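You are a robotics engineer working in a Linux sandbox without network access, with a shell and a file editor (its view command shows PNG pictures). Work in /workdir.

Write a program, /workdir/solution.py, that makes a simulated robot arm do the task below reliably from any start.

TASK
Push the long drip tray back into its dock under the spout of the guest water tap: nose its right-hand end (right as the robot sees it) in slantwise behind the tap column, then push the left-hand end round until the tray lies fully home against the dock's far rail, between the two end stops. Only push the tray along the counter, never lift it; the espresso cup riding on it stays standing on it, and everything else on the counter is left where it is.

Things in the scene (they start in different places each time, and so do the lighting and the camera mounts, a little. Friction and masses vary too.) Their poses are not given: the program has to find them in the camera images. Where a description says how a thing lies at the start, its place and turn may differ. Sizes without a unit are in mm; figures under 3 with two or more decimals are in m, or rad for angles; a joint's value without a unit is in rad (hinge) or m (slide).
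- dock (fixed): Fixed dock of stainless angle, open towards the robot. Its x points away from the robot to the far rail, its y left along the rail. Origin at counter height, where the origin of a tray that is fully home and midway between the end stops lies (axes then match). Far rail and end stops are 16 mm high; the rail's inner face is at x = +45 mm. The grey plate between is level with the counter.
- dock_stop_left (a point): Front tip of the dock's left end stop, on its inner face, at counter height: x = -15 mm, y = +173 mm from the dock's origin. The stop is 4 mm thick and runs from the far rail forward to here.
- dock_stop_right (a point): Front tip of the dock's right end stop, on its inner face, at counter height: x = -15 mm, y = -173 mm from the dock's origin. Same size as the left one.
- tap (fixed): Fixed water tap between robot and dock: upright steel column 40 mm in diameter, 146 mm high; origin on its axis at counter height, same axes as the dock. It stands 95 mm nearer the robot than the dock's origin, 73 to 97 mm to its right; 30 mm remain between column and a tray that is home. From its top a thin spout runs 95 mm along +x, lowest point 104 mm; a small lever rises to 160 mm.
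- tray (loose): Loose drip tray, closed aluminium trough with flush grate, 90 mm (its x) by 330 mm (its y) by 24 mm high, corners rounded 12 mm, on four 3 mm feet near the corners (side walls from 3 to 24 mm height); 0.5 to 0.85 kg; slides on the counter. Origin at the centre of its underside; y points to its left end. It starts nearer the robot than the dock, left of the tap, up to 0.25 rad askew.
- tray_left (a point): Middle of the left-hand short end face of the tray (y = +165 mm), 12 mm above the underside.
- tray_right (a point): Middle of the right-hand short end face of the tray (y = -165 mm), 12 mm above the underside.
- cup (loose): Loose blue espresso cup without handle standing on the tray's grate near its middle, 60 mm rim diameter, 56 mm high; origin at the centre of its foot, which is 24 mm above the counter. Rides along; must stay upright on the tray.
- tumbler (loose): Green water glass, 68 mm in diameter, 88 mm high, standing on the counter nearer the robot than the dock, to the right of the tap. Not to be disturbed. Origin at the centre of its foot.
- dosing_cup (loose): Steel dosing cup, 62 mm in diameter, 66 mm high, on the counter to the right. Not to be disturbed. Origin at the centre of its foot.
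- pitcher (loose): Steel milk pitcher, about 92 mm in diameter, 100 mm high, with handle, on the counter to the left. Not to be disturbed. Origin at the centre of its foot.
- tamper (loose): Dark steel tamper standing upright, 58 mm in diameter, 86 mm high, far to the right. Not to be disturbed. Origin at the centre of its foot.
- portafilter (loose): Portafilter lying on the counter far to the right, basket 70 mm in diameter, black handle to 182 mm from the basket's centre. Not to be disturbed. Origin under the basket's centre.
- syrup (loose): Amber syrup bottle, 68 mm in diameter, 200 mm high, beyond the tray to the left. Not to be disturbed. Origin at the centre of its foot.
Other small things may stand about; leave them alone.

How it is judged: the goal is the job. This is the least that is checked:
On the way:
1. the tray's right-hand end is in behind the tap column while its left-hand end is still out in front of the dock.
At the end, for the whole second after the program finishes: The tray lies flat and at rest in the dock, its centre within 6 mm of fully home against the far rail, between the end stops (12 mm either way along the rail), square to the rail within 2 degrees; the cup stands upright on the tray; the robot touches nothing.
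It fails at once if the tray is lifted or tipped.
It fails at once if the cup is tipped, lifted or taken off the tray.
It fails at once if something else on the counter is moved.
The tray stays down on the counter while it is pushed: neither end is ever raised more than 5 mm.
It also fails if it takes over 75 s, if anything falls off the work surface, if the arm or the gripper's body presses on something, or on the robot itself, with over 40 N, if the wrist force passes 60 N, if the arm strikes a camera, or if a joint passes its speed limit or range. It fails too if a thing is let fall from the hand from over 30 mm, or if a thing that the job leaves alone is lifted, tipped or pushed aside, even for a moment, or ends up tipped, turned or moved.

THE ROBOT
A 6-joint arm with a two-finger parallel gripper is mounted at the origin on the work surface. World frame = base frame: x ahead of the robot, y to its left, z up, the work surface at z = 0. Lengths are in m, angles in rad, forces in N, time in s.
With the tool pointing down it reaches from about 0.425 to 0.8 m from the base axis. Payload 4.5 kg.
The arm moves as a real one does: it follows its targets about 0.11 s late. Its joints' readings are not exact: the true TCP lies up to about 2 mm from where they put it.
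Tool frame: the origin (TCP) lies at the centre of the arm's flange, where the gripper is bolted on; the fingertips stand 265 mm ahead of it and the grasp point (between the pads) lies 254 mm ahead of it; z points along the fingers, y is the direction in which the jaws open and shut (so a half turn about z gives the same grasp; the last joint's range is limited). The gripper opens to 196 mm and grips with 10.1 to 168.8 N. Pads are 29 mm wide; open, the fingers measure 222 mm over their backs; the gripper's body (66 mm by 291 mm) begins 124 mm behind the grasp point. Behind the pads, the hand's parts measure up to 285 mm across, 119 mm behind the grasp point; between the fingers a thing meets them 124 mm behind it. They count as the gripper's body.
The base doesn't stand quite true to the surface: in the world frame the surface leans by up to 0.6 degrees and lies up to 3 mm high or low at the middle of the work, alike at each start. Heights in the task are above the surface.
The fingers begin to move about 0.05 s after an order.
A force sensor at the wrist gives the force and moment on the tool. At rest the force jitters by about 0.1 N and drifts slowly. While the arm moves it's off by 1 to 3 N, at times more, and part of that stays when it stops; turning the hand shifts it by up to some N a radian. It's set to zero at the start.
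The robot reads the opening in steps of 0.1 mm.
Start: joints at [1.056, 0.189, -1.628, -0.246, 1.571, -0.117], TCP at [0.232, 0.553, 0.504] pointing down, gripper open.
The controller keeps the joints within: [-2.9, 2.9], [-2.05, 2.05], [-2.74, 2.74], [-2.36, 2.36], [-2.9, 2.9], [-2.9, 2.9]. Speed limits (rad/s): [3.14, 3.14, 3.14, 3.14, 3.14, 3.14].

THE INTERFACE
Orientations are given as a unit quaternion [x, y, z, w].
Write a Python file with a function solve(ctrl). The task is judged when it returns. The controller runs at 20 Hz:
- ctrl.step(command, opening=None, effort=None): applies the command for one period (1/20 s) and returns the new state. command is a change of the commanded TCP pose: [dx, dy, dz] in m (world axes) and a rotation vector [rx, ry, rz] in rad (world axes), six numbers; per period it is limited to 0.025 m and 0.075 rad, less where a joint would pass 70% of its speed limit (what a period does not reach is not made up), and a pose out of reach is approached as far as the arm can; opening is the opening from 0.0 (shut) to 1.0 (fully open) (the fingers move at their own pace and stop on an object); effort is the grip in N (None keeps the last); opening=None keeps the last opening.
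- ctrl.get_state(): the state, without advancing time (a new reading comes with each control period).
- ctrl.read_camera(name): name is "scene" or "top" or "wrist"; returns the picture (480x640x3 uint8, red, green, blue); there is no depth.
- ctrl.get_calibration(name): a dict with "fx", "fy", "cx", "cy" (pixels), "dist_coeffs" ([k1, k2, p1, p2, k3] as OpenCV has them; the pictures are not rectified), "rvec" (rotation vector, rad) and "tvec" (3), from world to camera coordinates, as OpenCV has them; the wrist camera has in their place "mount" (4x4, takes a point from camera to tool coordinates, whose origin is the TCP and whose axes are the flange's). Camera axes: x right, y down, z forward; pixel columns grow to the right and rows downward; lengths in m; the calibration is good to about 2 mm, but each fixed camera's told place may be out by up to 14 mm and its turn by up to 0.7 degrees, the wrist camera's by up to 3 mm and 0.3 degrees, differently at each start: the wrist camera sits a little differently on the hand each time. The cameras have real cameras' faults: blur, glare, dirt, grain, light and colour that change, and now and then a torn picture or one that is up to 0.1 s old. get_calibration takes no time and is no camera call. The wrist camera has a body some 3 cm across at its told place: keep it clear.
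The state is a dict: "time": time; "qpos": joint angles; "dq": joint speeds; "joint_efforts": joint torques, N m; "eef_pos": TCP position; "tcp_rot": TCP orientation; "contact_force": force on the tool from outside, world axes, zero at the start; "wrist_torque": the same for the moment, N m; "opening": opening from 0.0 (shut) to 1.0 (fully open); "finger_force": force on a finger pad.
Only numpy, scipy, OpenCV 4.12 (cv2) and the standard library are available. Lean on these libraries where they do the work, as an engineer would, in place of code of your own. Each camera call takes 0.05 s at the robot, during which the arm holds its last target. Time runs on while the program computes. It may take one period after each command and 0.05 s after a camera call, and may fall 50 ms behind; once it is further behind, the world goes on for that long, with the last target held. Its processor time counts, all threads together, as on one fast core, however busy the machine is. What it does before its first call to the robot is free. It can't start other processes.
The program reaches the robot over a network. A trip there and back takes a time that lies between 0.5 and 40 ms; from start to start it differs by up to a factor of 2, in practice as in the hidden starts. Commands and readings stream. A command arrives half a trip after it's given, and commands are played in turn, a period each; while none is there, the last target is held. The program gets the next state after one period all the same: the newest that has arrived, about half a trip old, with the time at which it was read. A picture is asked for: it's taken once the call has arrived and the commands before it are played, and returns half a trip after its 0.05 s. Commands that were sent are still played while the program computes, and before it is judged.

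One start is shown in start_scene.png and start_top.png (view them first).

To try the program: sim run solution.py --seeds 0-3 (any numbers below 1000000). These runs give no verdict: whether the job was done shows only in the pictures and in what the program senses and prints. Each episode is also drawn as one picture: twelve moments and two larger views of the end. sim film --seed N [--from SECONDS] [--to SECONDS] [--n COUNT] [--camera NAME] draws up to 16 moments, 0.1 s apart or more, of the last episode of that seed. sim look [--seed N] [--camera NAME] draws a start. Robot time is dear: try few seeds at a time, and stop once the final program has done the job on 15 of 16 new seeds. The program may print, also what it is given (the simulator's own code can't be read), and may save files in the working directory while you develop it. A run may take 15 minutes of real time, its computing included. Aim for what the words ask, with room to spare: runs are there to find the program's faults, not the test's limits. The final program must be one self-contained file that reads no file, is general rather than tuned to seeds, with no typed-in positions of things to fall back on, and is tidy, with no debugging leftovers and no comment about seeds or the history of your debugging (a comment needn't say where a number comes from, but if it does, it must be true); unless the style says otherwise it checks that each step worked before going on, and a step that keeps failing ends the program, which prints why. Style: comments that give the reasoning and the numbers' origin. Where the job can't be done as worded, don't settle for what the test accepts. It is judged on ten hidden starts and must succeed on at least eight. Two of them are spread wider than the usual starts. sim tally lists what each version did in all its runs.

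View /workdir/start_scene.png

View /workdir/start_top.png

```bash
cd /workdir; ls -la; sim --help; sim run --help; sim look --help; sim film --help; python3 -V; nproc
```

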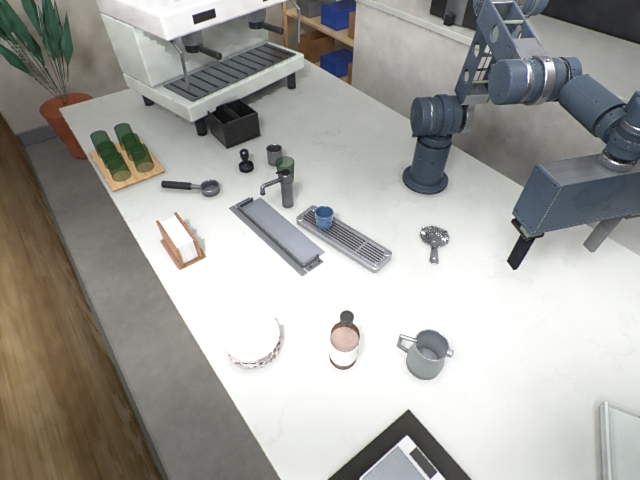

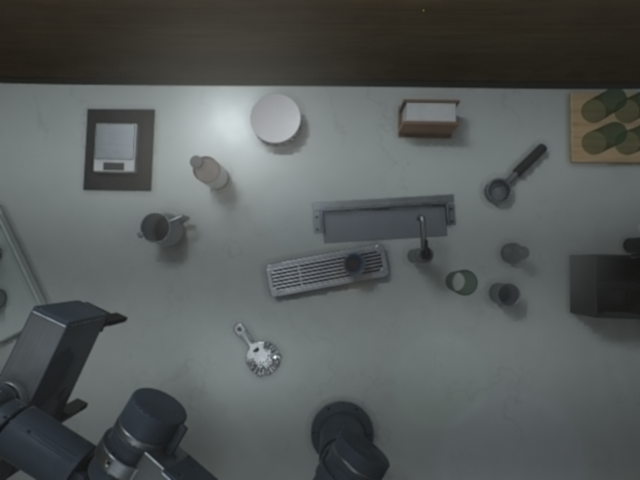

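```text
total 656
drwxr-xr-x  3 agent agent   4096 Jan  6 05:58 .
drwxr-xr-x 23 root  root    4096 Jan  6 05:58 ..
drwxr-xr-x  2 agent agent   4096 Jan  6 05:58 pics
-rw-r--r--  1 agent agent 382043 Jan  1  1970 start_scene.png
-rw-r--r--  1 agent agent 273422 Jan  1  1970 start_top.png
usage: sim [-h] {run,look,film,tally} ...

positional arguments:
  {run,look,film,tally}

options:
  -h, --help            show this help message and exit
usage: sim run [-h] [--seeds SEEDS] [--film] program

positional arguments:
  program

options:
  -h, --help     show this help message and exit
  --seeds SEEDS
  --film
usage: sim look [-h] [--seed SEED] [--camera CAMERA]

options:
  -h, --help       show this help message and exit
  --seed SEED
  --camera CAMERA
usage: sim film [-h] [--seed SEED] [--from START] [--to STOP] [--n N]
                [--camera CAMERA]

options:
  -h, --help       show this help message and exit
  --seed SEED
  --from START
  --to STOP
  --n N
  --camera CAMERA
Python 3.13.15
4
```

```bash
cd /workdir; for s in 0 1 2 3 4 5 6 7; do sim look --seed $s --camera top; done; sim look --seed 0 --camera wrist; ls pics; python3 -c "import matplotlib; print('mpl')"; pip list 2>/dev/null
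```

```text
picture: /workdir/pics/look_1.png
picture: /workdir/pics/look_2.png
picture: /workdir/pics/look_3.png
picture: /workdir/pics/look_4.png
picture: /workdir/pics/look_5.png
picture: /workdir/pics/look_6.png
picture: /workdir/pics/look_7.png
picture: /workdir/pics/look_8.png
picture: /workdir/pics/look_9.png
look_1.png
look_2.png
look_3.png
look_4.png
look_5.png
look_6.png
look_7.png
look_8.png
look_9.png
Traceback (most recent call last):
  File "<string>", line 1, in <module>
    import matplotlib; print('mpl')
    ^^^^^^^^^^^^^^^^^
ModuleNotFoundError: No module named 'matplotlib'
```

```bash
cd /workdir; python3 -c "
import cv2,numpy as np
im=[cv2.imread(f'pics/look_{i}.png') for i in range(1,10)]
print([i.shape for i in im])
cv2.imwrite('m.png',np.vstack([np.hstack(im[i*3:i*3+3]) for i in range(3)]))"
```

View /workdir/m.png

```text
[(480, 640, 3), (480, 640, 3), (480, 640, 3), (480, 640, 3), (480, 640, 3), (480, 640, 3), (480, 640, 3), (480, 640, 3), (480, 640, 3)]
```

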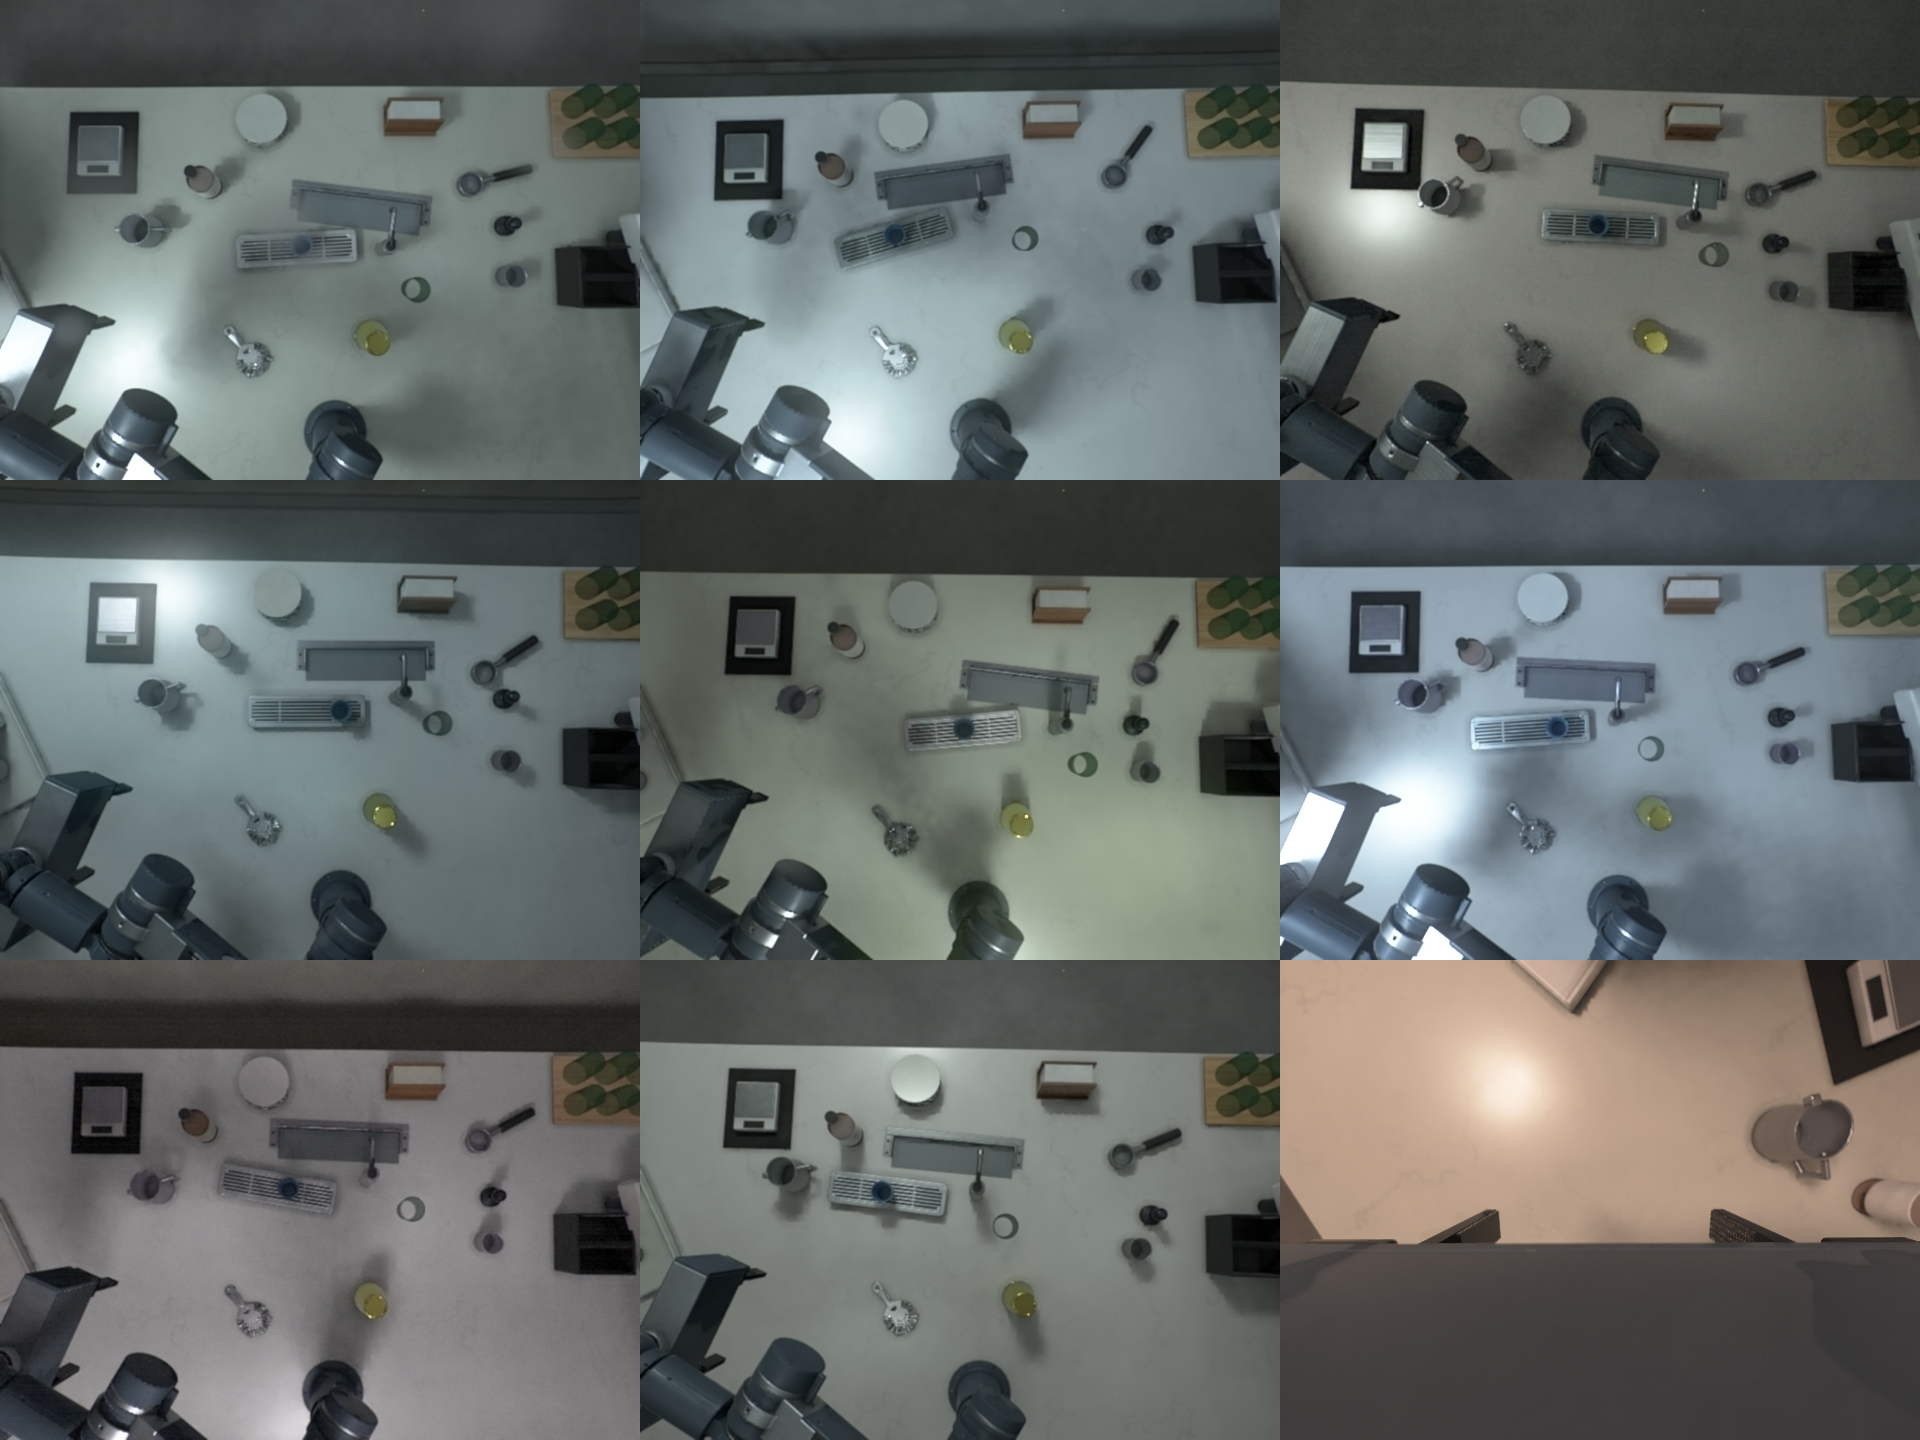

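```bash
cd /workdir; mkdir -p dev data; cat > dev/p0.py <<'E'
import numpy as np, pickle
def solve(ctrl):
    np.set_printoptions(precision=4,suppress=True)
    print(ctrl.get_state())
    for n in ("scene","top","wrist"): print(n,ctrl.get_calibration(n))
    import os; print(os.getcwd())
E
sim run dev/p0.py --seeds 0
```

```text
seed 0: ran (1.3 s)
  peaks (forces smoothed over 0.04 s; joint_speed as a share of its limit): {'wrist_N': 0.06, 'joint_speed': 0.0}
  printed:
    {'time': 0.0, 'qpos': array([ 1.056 ,  0.1889, -1.628 , -0.2456,  1.5708, -0.117 ]), 'dq': array([ 0.0007, -0.001 , -0.0003,  0.0001, -0.0008, -0.0002]), 'joint_efforts': array([ -0.2095, -42.9284,  31.323 ,  -8.2125,  -0.0331,   0.0062]), 'eef_pos': array([0.2324, 0.5532, 0.5037]), 'tcp_rot': array([ 0.8329,  0.5535, -0.0002,  0.0001]), 'contact_force': array([0., 0., 0.]), 'wrist_torque': array([-0.    , -0.0005,  0.0003]), 'finger_force': 0.0, 'opening': 1.0002748091603053}
    scene {'fx': 391.97, 'fy': 391.51, 'cx': 324.31, 'cy': 243.04, 'dist_coeffs': array([-0.0529,  0.0582,  0.0001,  0.0002, -0.0191]), 'rvec': array([ 0.8883,  2.5743, -0.9637]), 'tvec': array([ 0.3583, -0.2355,  1.4871])}
    top {'fx': 422.91999999999996, 'fy': 422.91999999999996, 'cx': 319.5, 'cy': 239.5, 'dist_coeffs': array([-0.05,  0.06,  0.  ,  0.  ,  0.  ]), 'rvec': array([ 2.1692, -2.1982,  0.0695]), 'tvec': array([0.0484, 0.5331, 1.1568])}
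    wrist {'fx': 268.5133333333333, 'fy': 268.5133333333333, 'cx': 319.5, 'cy': 239.5, 'dist_coeffs': array([0., 0., 0., 0., 0.]), 'mount': array([[ 0.0005, -0.9822, -0.1876,  0.0671],
           [ 1.    ,  0.0002,  0.0013, -0.0049],
           [-0.0012, -0.1876,  0.9822,  0.019 ],
           [ 0.    ,  0.    ,  0.    ,  1.    ]])}
    /workdir
1 run
```

```bash
cd /workdir; cat > dev/p1.py <<'E'
import numpy as np, pickle, time
from scipy.spatial.transform import Rotation as R
def solve(ctrl):
    np.set_printoptions(precision=4,suppress=True)
    s=ctrl.get_state(); P=s['eef_pos'].copy(); Q=R.from_quat(s['tcp_rot'])
    D=dict(cal={n:ctrl.get_calibration(n) for n in ("scene","top","wrist")},shots=[],log=[])
    def shot(n):
        im=ctrl.read_camera(n); D['shots'].append((n,im,ctrl.get_state()))
    def go(p,yaw,op):
        nonlocal P,Q
        q=R.from_euler('z',yaw)*R.from_quat([1,0,0,0]); dp=np.array(p)-P; dr=(q*Q.inv()).as_rotvec()
        n=int(max(np.linalg.norm(dp)/.012,np.linalg.norm(dr)/.035,4)); u=np.diff((1-np.cos(np.linspace(0,np.pi,n+1)))/2)
        for k in u: D['log'].append(ctrl.step(np.r_[dp*k,dr*k],opening=op))
        for k in range(8): s=ctrl.step(np.zeros(6)); D['log'].append(s)
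        P=np.array(p);Q=q
        print(s['time'],p,s['eef_pos'],s['tcp_rot'],s['qpos'],s['contact_force'],s['opening'])
    shot('top');shot('top');shot('scene')
    go([.48,.1,.51],0,0.5); shot('wrist');shot('top');shot('scene')
    go([.55,-.05,.51],0,0.0); shot('wrist')
    go([.40,.1,.51],0,0.0); shot('wrist')
    go([.36,.1,.40],0,0.0); shot('wrist');shot('top');shot('scene')
    go([.44,.1,.39],0,0.5); shot('wrist');shot('top');shot('scene')
    pickle.dump(D,open(f'data/a_{time.time():.0f}.pkl','wb'))
E
sim run dev/p1.py --seeds 0-1; ls data
```

```text
seed 0: ran (8.44 s)
  peaks (forces smoothed over 0.04 s; joint_speed as a share of its limit): {'wrist_N': 5.81, 'joint_speed': 0.39}
  printed:
    2.7083 [0.48, 0.1, 0.51] [0.4799 0.1001 0.5101] [ 1.      0.0001  0.0002 -0.    ] [ 0.0623 -0.1099 -1.9205 -0.2403  1.5708  0.062 ] [ 0.6421 -0.6488 -0.3049] 0.5001374045801527
    3.9167 [0.55, -0.05, 0.51] [ 0.5499 -0.0498  0.5103] [1.     0.0001 0.0004 0.0002] [-0.2176  0.0585 -1.7573 -0.2459  1.5705 -0.2177] [ 0.6078 -0.6283 -0.579 ] 0.00250381679389313
    5.225 [0.4, 0.1, 0.51] [0.4002 0.0998 0.5101] [ 1.     -0.0002  0.0001 -0.0002] [ 0.0737 -0.3371 -2.086  -0.1784  1.5712  0.0741] [ 0.5726 -0.751  -0.2197] 0.00250381679389313
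    6.125 [0.36, 0.1, 0.4] [0.36   0.1    0.4007] [ 1.     -0.      0.0008 -0.    ] [ 0.0823 -0.3269 -2.4613 -0.5652  1.5707  0.0823] [ 0.7714 -0.516  -0.2475] 0.00250381679389313
    6.9833 [0.44, 0.1, 0.39] [0.4396 0.1002 0.39  ] [1.     0.0001 0.0001 0.0001] [ 0.0682 -0.0544 -2.3062 -0.6812  1.5706  0.068 ] [ 0.3536 -0.3932 -0.0332] 0.4995114503816794
seed 1: ran (8.44 s)
  peaks (forces smoothed over 0.04 s; joint_speed as a share of its limit): {'wrist_N': 5.82, 'joint_speed': 0.39}
  printed:
    2.7083 [0.48, 0.1, 0.51] [0.4799 0.1001 0.5101] [ 1.      0.0001  0.0002 -0.    ] [ 0.0623 -0.1099 -1.9205 -0.2403  1.5708  0.062 ] [-0.7254  0.3933 -0.0701] 0.5001374045801527
    3.9167 [0.55, -0.05, 0.51] [ 0.5499 -0.0498  0.5103] [1.     0.0001 0.0004 0.0002] [-0.2176  0.0585 -1.7573 -0.2459  1.5705 -0.2177] [-0.7673  0.5754 -0.3235] 0.00250381679389313
    5.2167 [0.4, 0.1, 0.51] [0.4002 0.0998 0.5101] [ 1.     -0.0002  0.0001 -0.0002] [ 0.0737 -0.3371 -2.086  -0.1784  1.5712  0.0741] [-0.5322  0.1456  0.1447] 0.00250381679389313
    6.125 [0.36, 0.1, 0.4] [0.36   0.1    0.4007] [ 1.     -0.      0.0008 -0.0001] [ 0.0823 -0.3269 -2.4613 -0.5651  1.5708  0.0823] [-0.7967  0.3222 -0.0777] 0.00250381679389313
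    6.9833 [0.44, 0.1, 0.39] [0.4396 0.1002 0.39  ] [1.     0.0001 0.0001 0.0001] [ 0.0682 -0.0544 -2.3062 -0.6812  1.5706  0.068 ] [-0.4738  0.2474 -0.1442] 0.4995114503816794
seed 0 drawn, picture: /workdir/pics/film_3_0.png
seed 1 drawn, picture: /workdir/pics/film_3_1.png
2 run
a_1799215392.pkl
a_1799215394.pkl
```

```bash
cd /workdir; python3 -c "
import cv2,numpy as np,pickle,glob
for k,f in enumerate(sorted(glob.glob('data/a_*'))):
  D=pickle.load(open(f,'rb'))
  im=[s[1][:,:,::-1] for s in D['shots']]
  im=[im[i] for i in (3,6,7,8,11,4,5,12,13)]
  cv2.imwrite(f'm{k}.png',np.vstack([np.hstack(im[i*3:i*3+3]) for i in range(3)]))
  print(D['cal'])
"
```

View /workdir/m0.png

View /workdir/m1.png

```text
{'scene': {'fx': 391.97, 'fy': 391.51, 'cx': 324.31, 'cy': 243.04, 'dist_coeffs': array([-5.293e-02,  5.821e-02,  7.000e-05,  2.400e-04, -1.911e-02]), 'rvec': array([ 0.91914682,  2.56136736, -0.96435179]), 'tvec': array([ 0.35675436, -0.26378959,  1.44920034])}, 'top': {'fx': 422.91999999999996, 'fy': 422.91999999999996, 'cx': 319.5, 'cy': 239.5, 'dist_coeffs': array([-0.05,  0.06,  0.  ,  0.  ,  0.  ]), 'rvec': array([ 2.15171924, -2.19627309,  0.07104535]), 'tvec': array([0.07553569, 0.51832602, 1.16760531])}, 'wrist': {'fx': 268.5133333333333, 'fy': 268.5133333333333, 'cx': 319.5, 'cy': 239.5, 'dist_coeffs': array([0., 0., 0., 0., 0.]), 'mount': array([[ 4.53761748e-04, -9.82239566e-01, -1.87630564e-01,
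         6.70673069e-02],
       [ 9.99999149e-01,  2.16190892e-04,  1.28662468e-03,
        -4.84790698e-03],
       [-1.22320964e-03, -1.87630988e-01,  9.82238828e-01,
         1.90419048e-02],
       [ 0.00000000e+00,  0.00000000e+00,  0.00000000e+00,
         1.00000000e+00]])}}
{'scene': {'fx': 391.97, 'fy': 391.51, 'cx': 324.31, 'cy': 243.04, 'dist_coeffs': array([-5.293e-02,  5.821e-02,  7.000e-05,  2.400e-04, -1.911e-02]), 'rvec': array([ 0.88826827,  2.57426476, -0.96368693]), 'tvec': array([ 0.35827973, -0.23547379,  1.48705639])}, 'top': {'fx': 422.91999999999996, 'fy': 422.91999999999996, 'cx': 319.5, 'cy': 239.5, 'dist_coeffs': array([-0.05,  0.06,  0.  ,  0.  ,  0.  ]), 'rvec': array([ 2.16924745, -2.19817293,  0.06951858]), 'tvec': array([0.04841106, 0.53307187, 1.15684669])}, 'wrist': {'fx': 268.5133333333333, 'fy': 268.5133333333333, 'cx': 319.5, 'cy': 239.5, 'dist_coeffs': array([0., 0., 0., 0., 0.]), 'mount': array([[ 4.53761748e-04, -9.82239566e-01, -1.87630564e-01,
         6.70678027e-02],
       [ 9.99999149e-01,  2.16190892e-04,  1.28662468e-03,
        -4.85083926e-03],
       [-1.22320964e-03, -1.87630988e-01,  9.82238828e-01,
         1.90450918e-02],
       [ 0.00000000e+00,  0.00000000e+00,  0.00000000e+00,
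         1.00000000e+00]])}}
```

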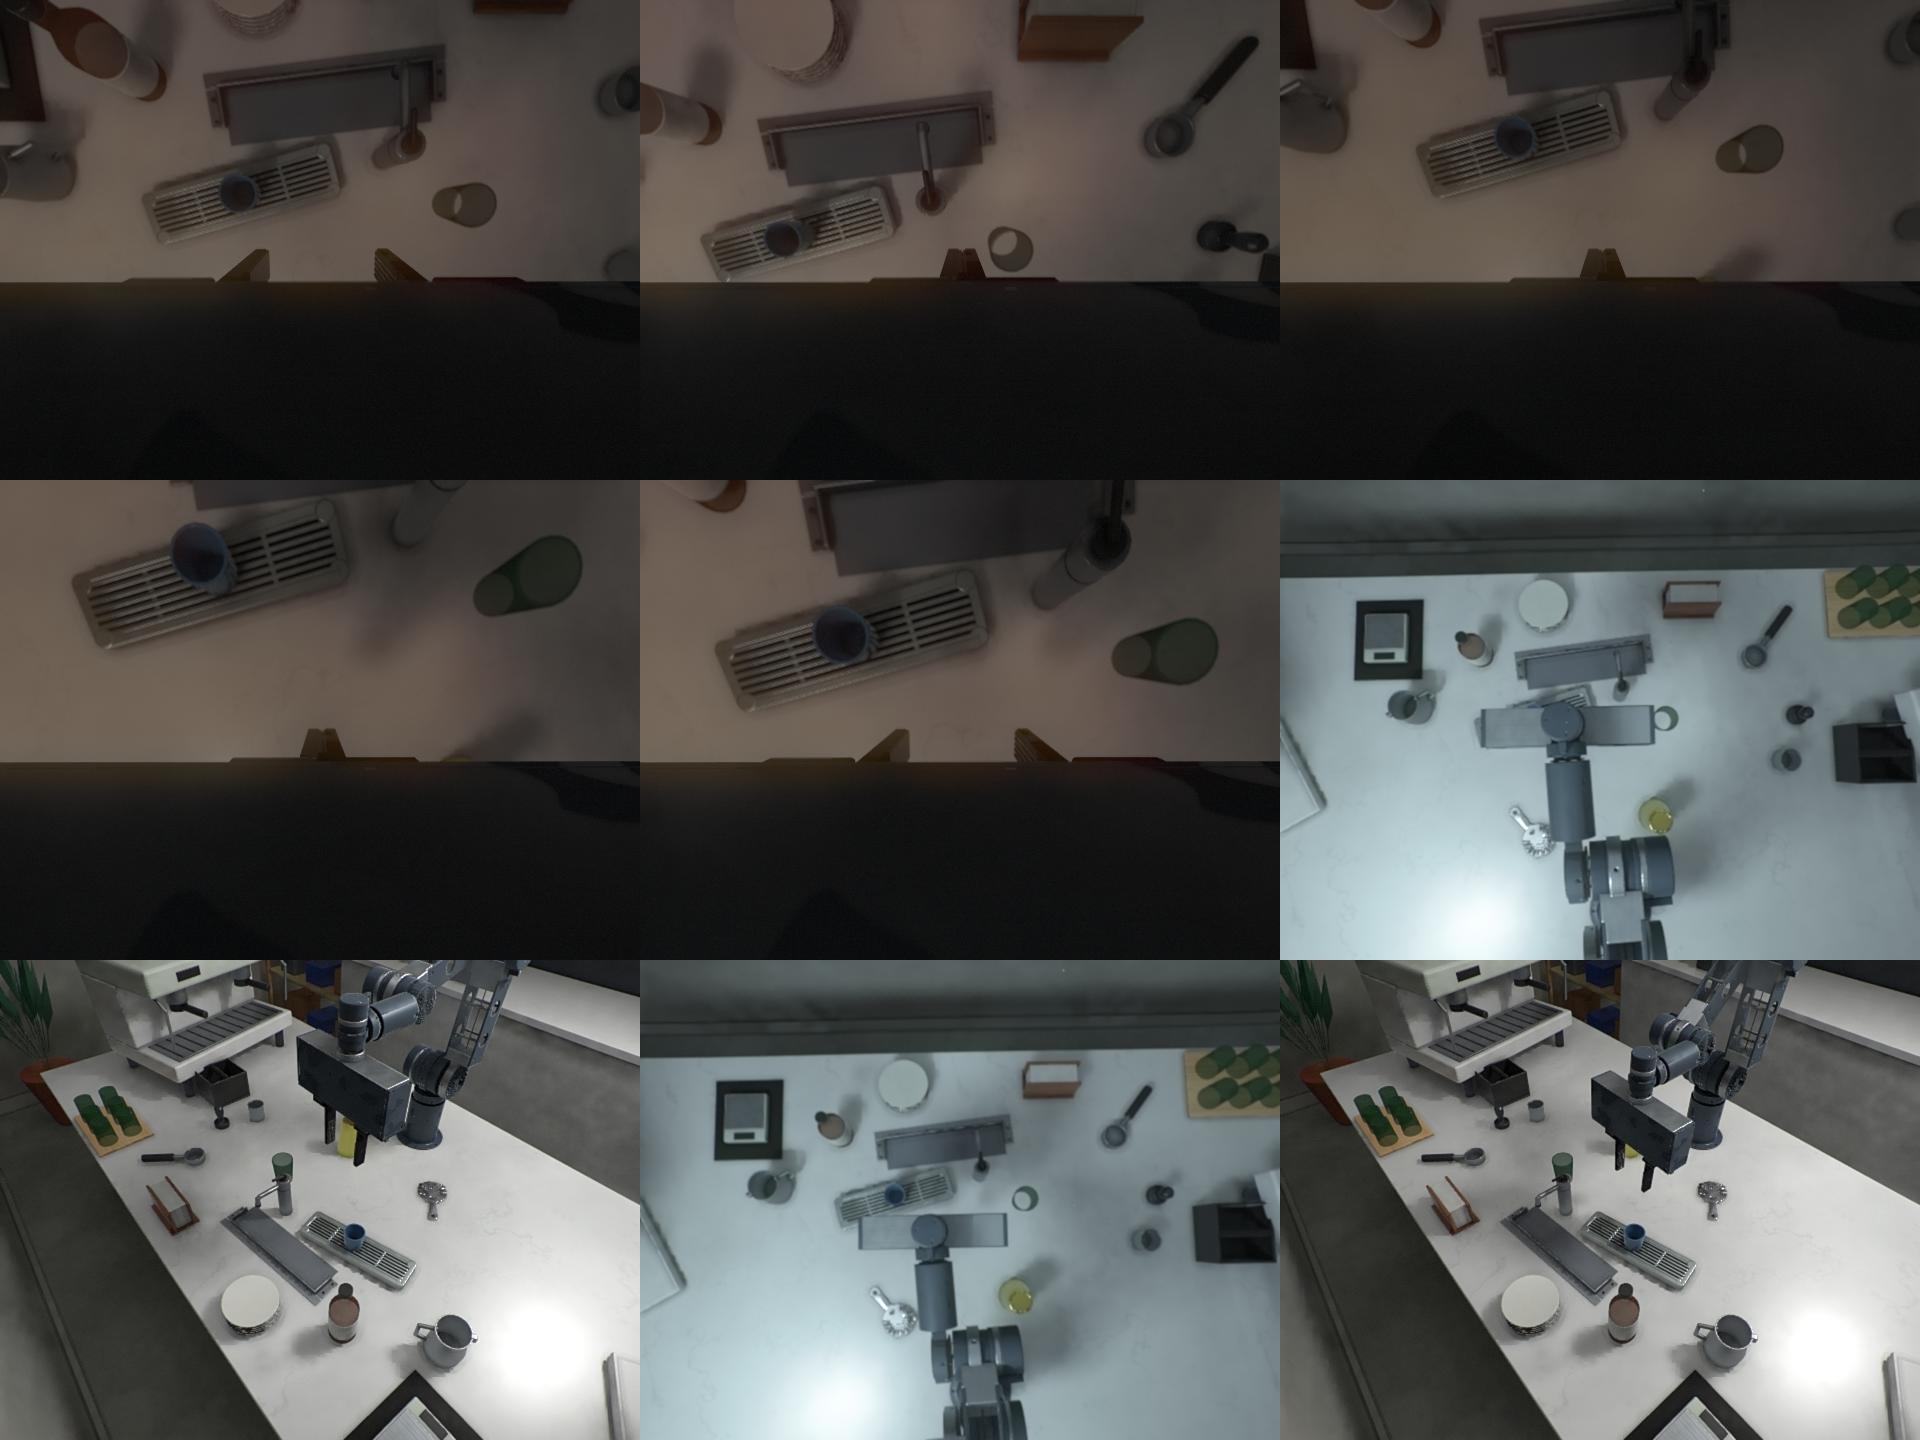

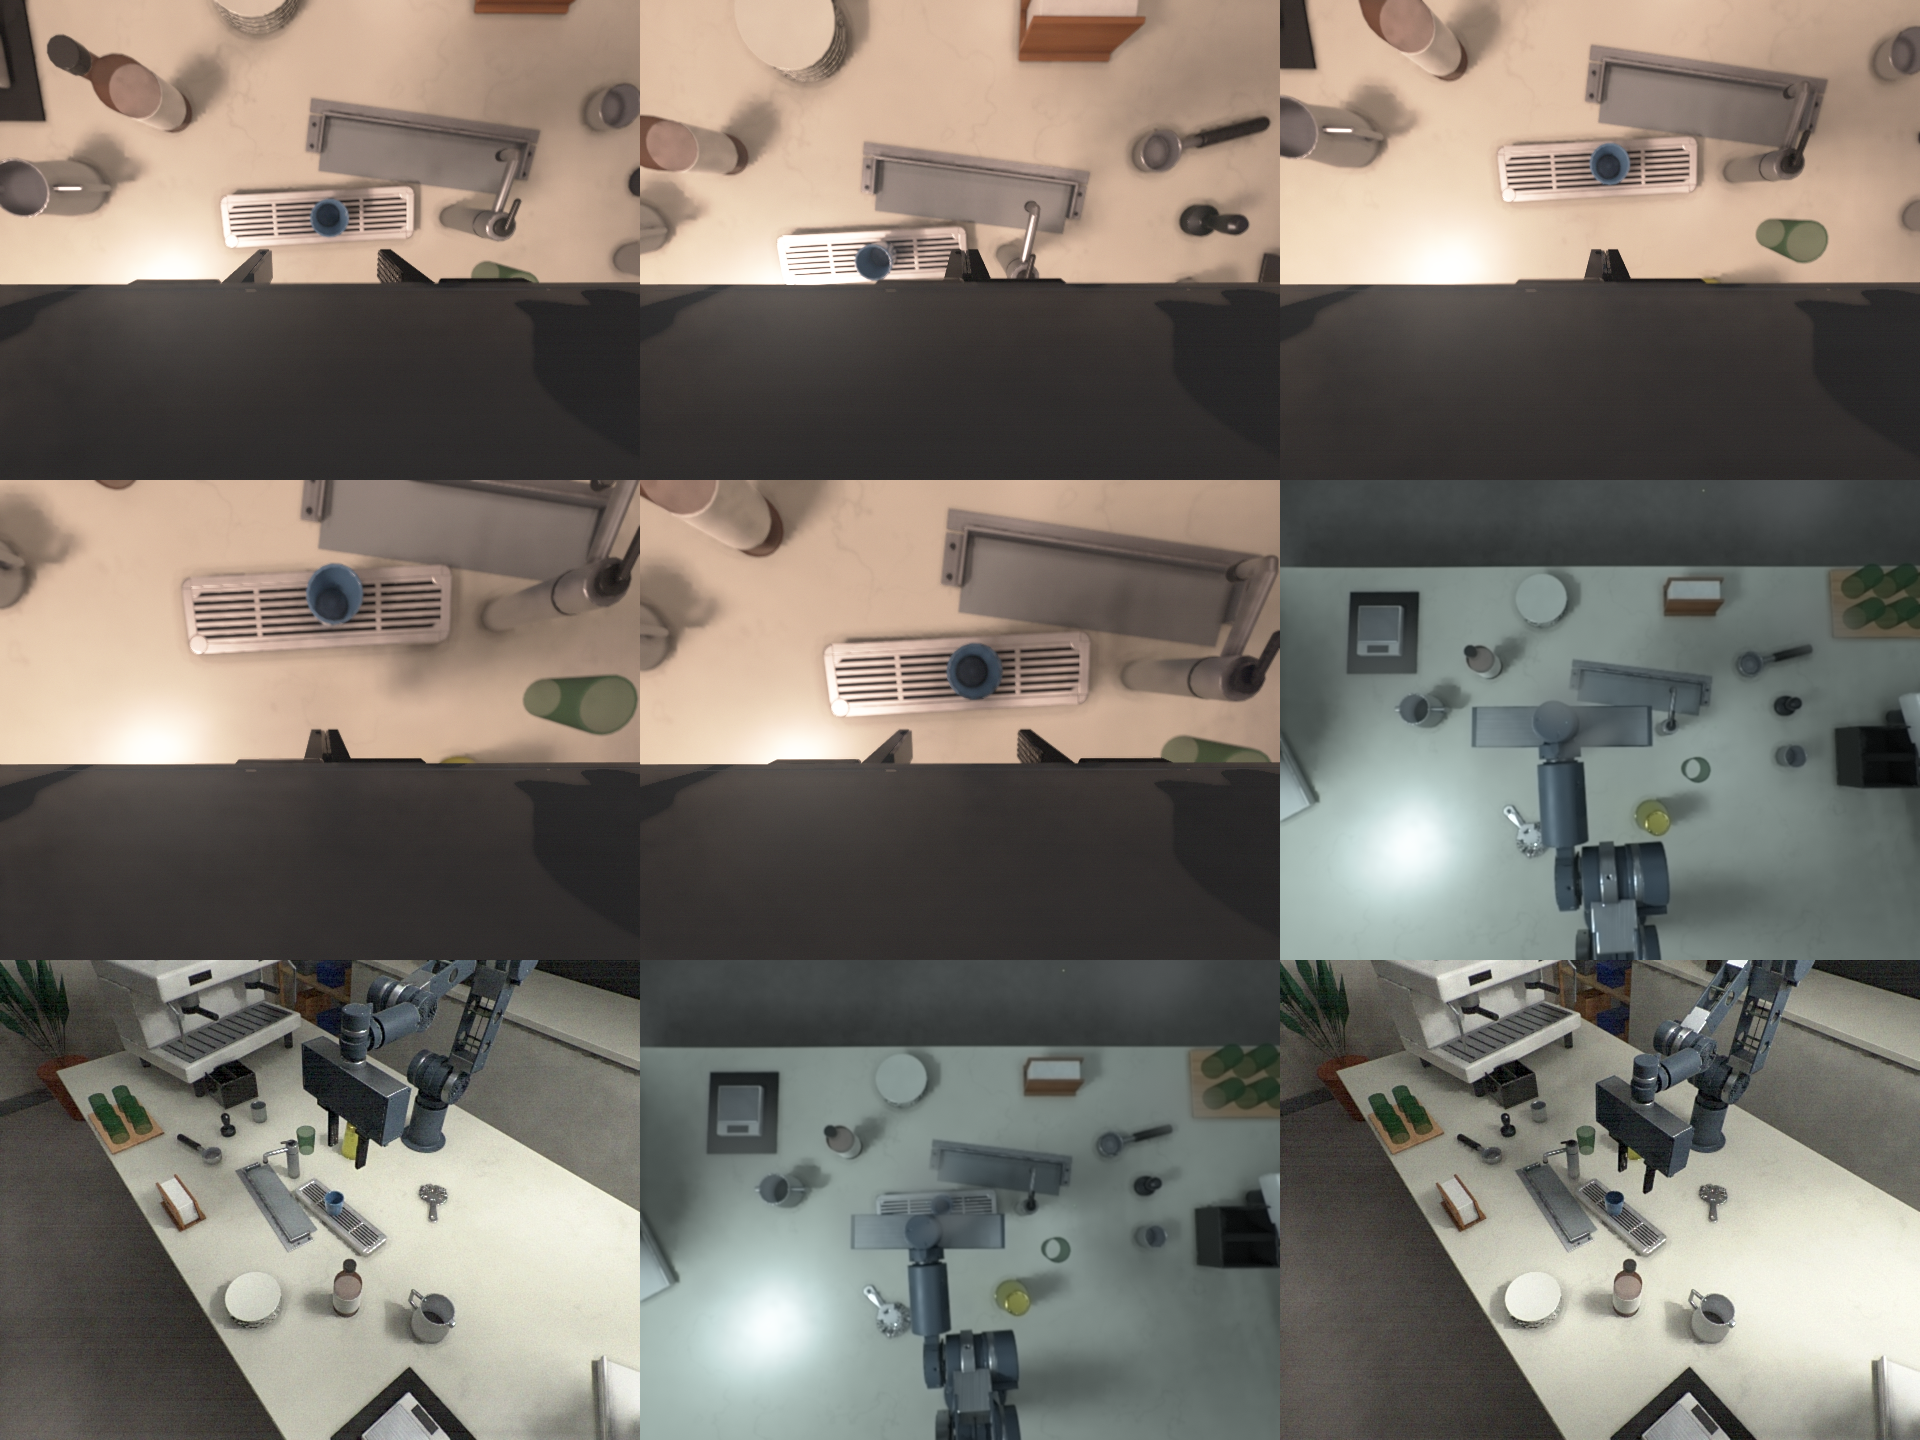

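```bash
cd /workdir; cat > dev/u.py <<'E'
import cv2,numpy as np,pickle,glob
from scipy.spatial.transform import Rotation as R
def cam(D,i):
    n,im,s=D['shots'][i]; c=D['cal'][n]
    K=np.array([[c['fx'],0,c['cx']],[0,c['fy'],c['cy']],[0,0,1]])
    if n=='wrist':
        T=np.eye(4);T[:3,:3]=R.from_quat(s['tcp_rot']).as_matrix();T[:3,3]=s['eef_pos'];T=np.linalg.inv(T@c['mount'])
        return im,K,c['dist_coeffs'],cv2.Rodrigues(T[:3,:3])[0],T[:3,3].copy()
    return im,K,c['dist_coeffs'],c['rvec'],c['tvec']
def rect(C,pose,z,hx,hy,res):
    im,K,d,r,t=C
    xs=np.arange(hx,-hx-1e-9,-res);ys=np.arange(hy,-hy-1e-9,-res);X,Y=np.meshgrid(xs,ys,indexing='ij')
    c,s=np.cos(pose[2]),np.sin(pose[2])
    P=np.stack([pose[0]+c*X-s*Y,pose[1]+s*X+c*Y,0*X+z],-1)
    uv=cv2.projectPoints(P.reshape(-1,3),r,t,K,d)[0].reshape(*X.shape,2).astype('f4')
    return cv2.remap(im,uv[...,0],uv[...,1],cv2.INTER_CUBIC)
E
cd dev; python3 -c "
from u import *
o=[]
for f in sorted(glob.glob('../data/a_*')):
  D=pickle.load(open(f,'rb'))
  o.append(np.hstack([cv2.normalize(rect(cam(D,i),(.58,.08,0),z,.2,.35,.001),None,0,255,cv2.NORM_MINMAX) for i,z in((3,0),(11,.024))]))
cv2.imwrite('../m.png',np.vstack(o)[:,:,::-1])"
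```

View /workdir/m.png

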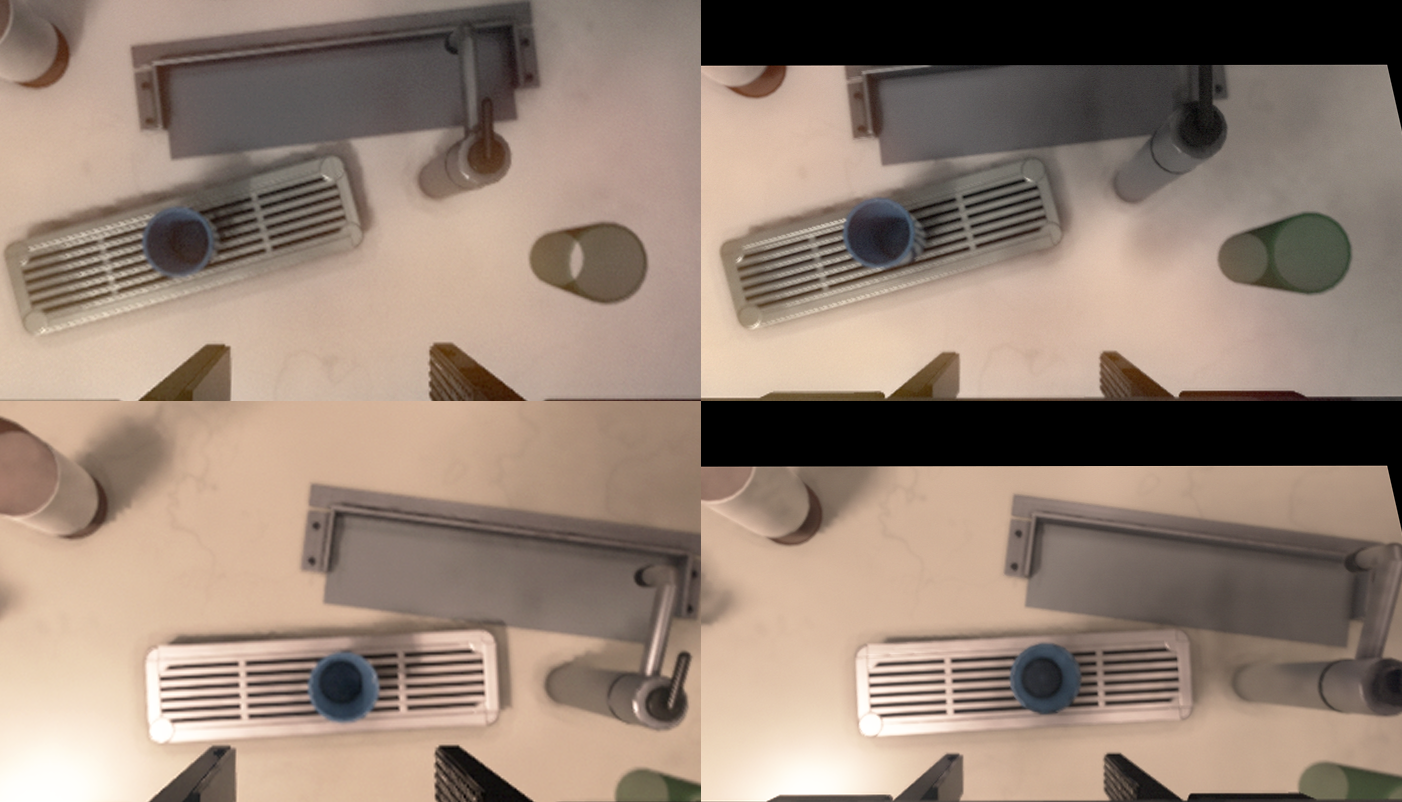

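```bash
cd /workdir/dev; python3 -c "
from u import *
F=sorted(glob.glob('../data/a_*'))
D=[pickle.load(open(f,'rb')) for f in F]
def grid(im,hx,hy,res):
  im=cv2.normalize(im,None,0,255,cv2.NORM_MINMAX).copy()
  for y in np.arange(-.2,.201,.01):
    c=int(round((hy-y)/res)); cv2.line(im,(c,0),(c,12 if round(y*100)%5==0 else 5),(255,0,0))
  for x in np.arange(-.1,.101,.01):
    c=int(round((hx-x)/res)); cv2.line(im,(0,c),(12 if round(x*100)%5==0 else 5,c),(255,0,0))
  return im
r=.00025
o=[grid(rect(cam(D[1],11),(.4975,.1065,.05),.024,.06,.21,r),.06,.21,r),grid(rect(cam(D[0],11),(.5365,.240,.262),.024,.06,.21,r),.06,.21,r),
grid(rect(cam(D[1],6),(.618,-.068,-.13),.0,.08,.21,r),.08,.21,r)]
cv2.imwrite('../m.png',np.vstack(o)[:,:,::-1])"
```

View /workdir/m.png

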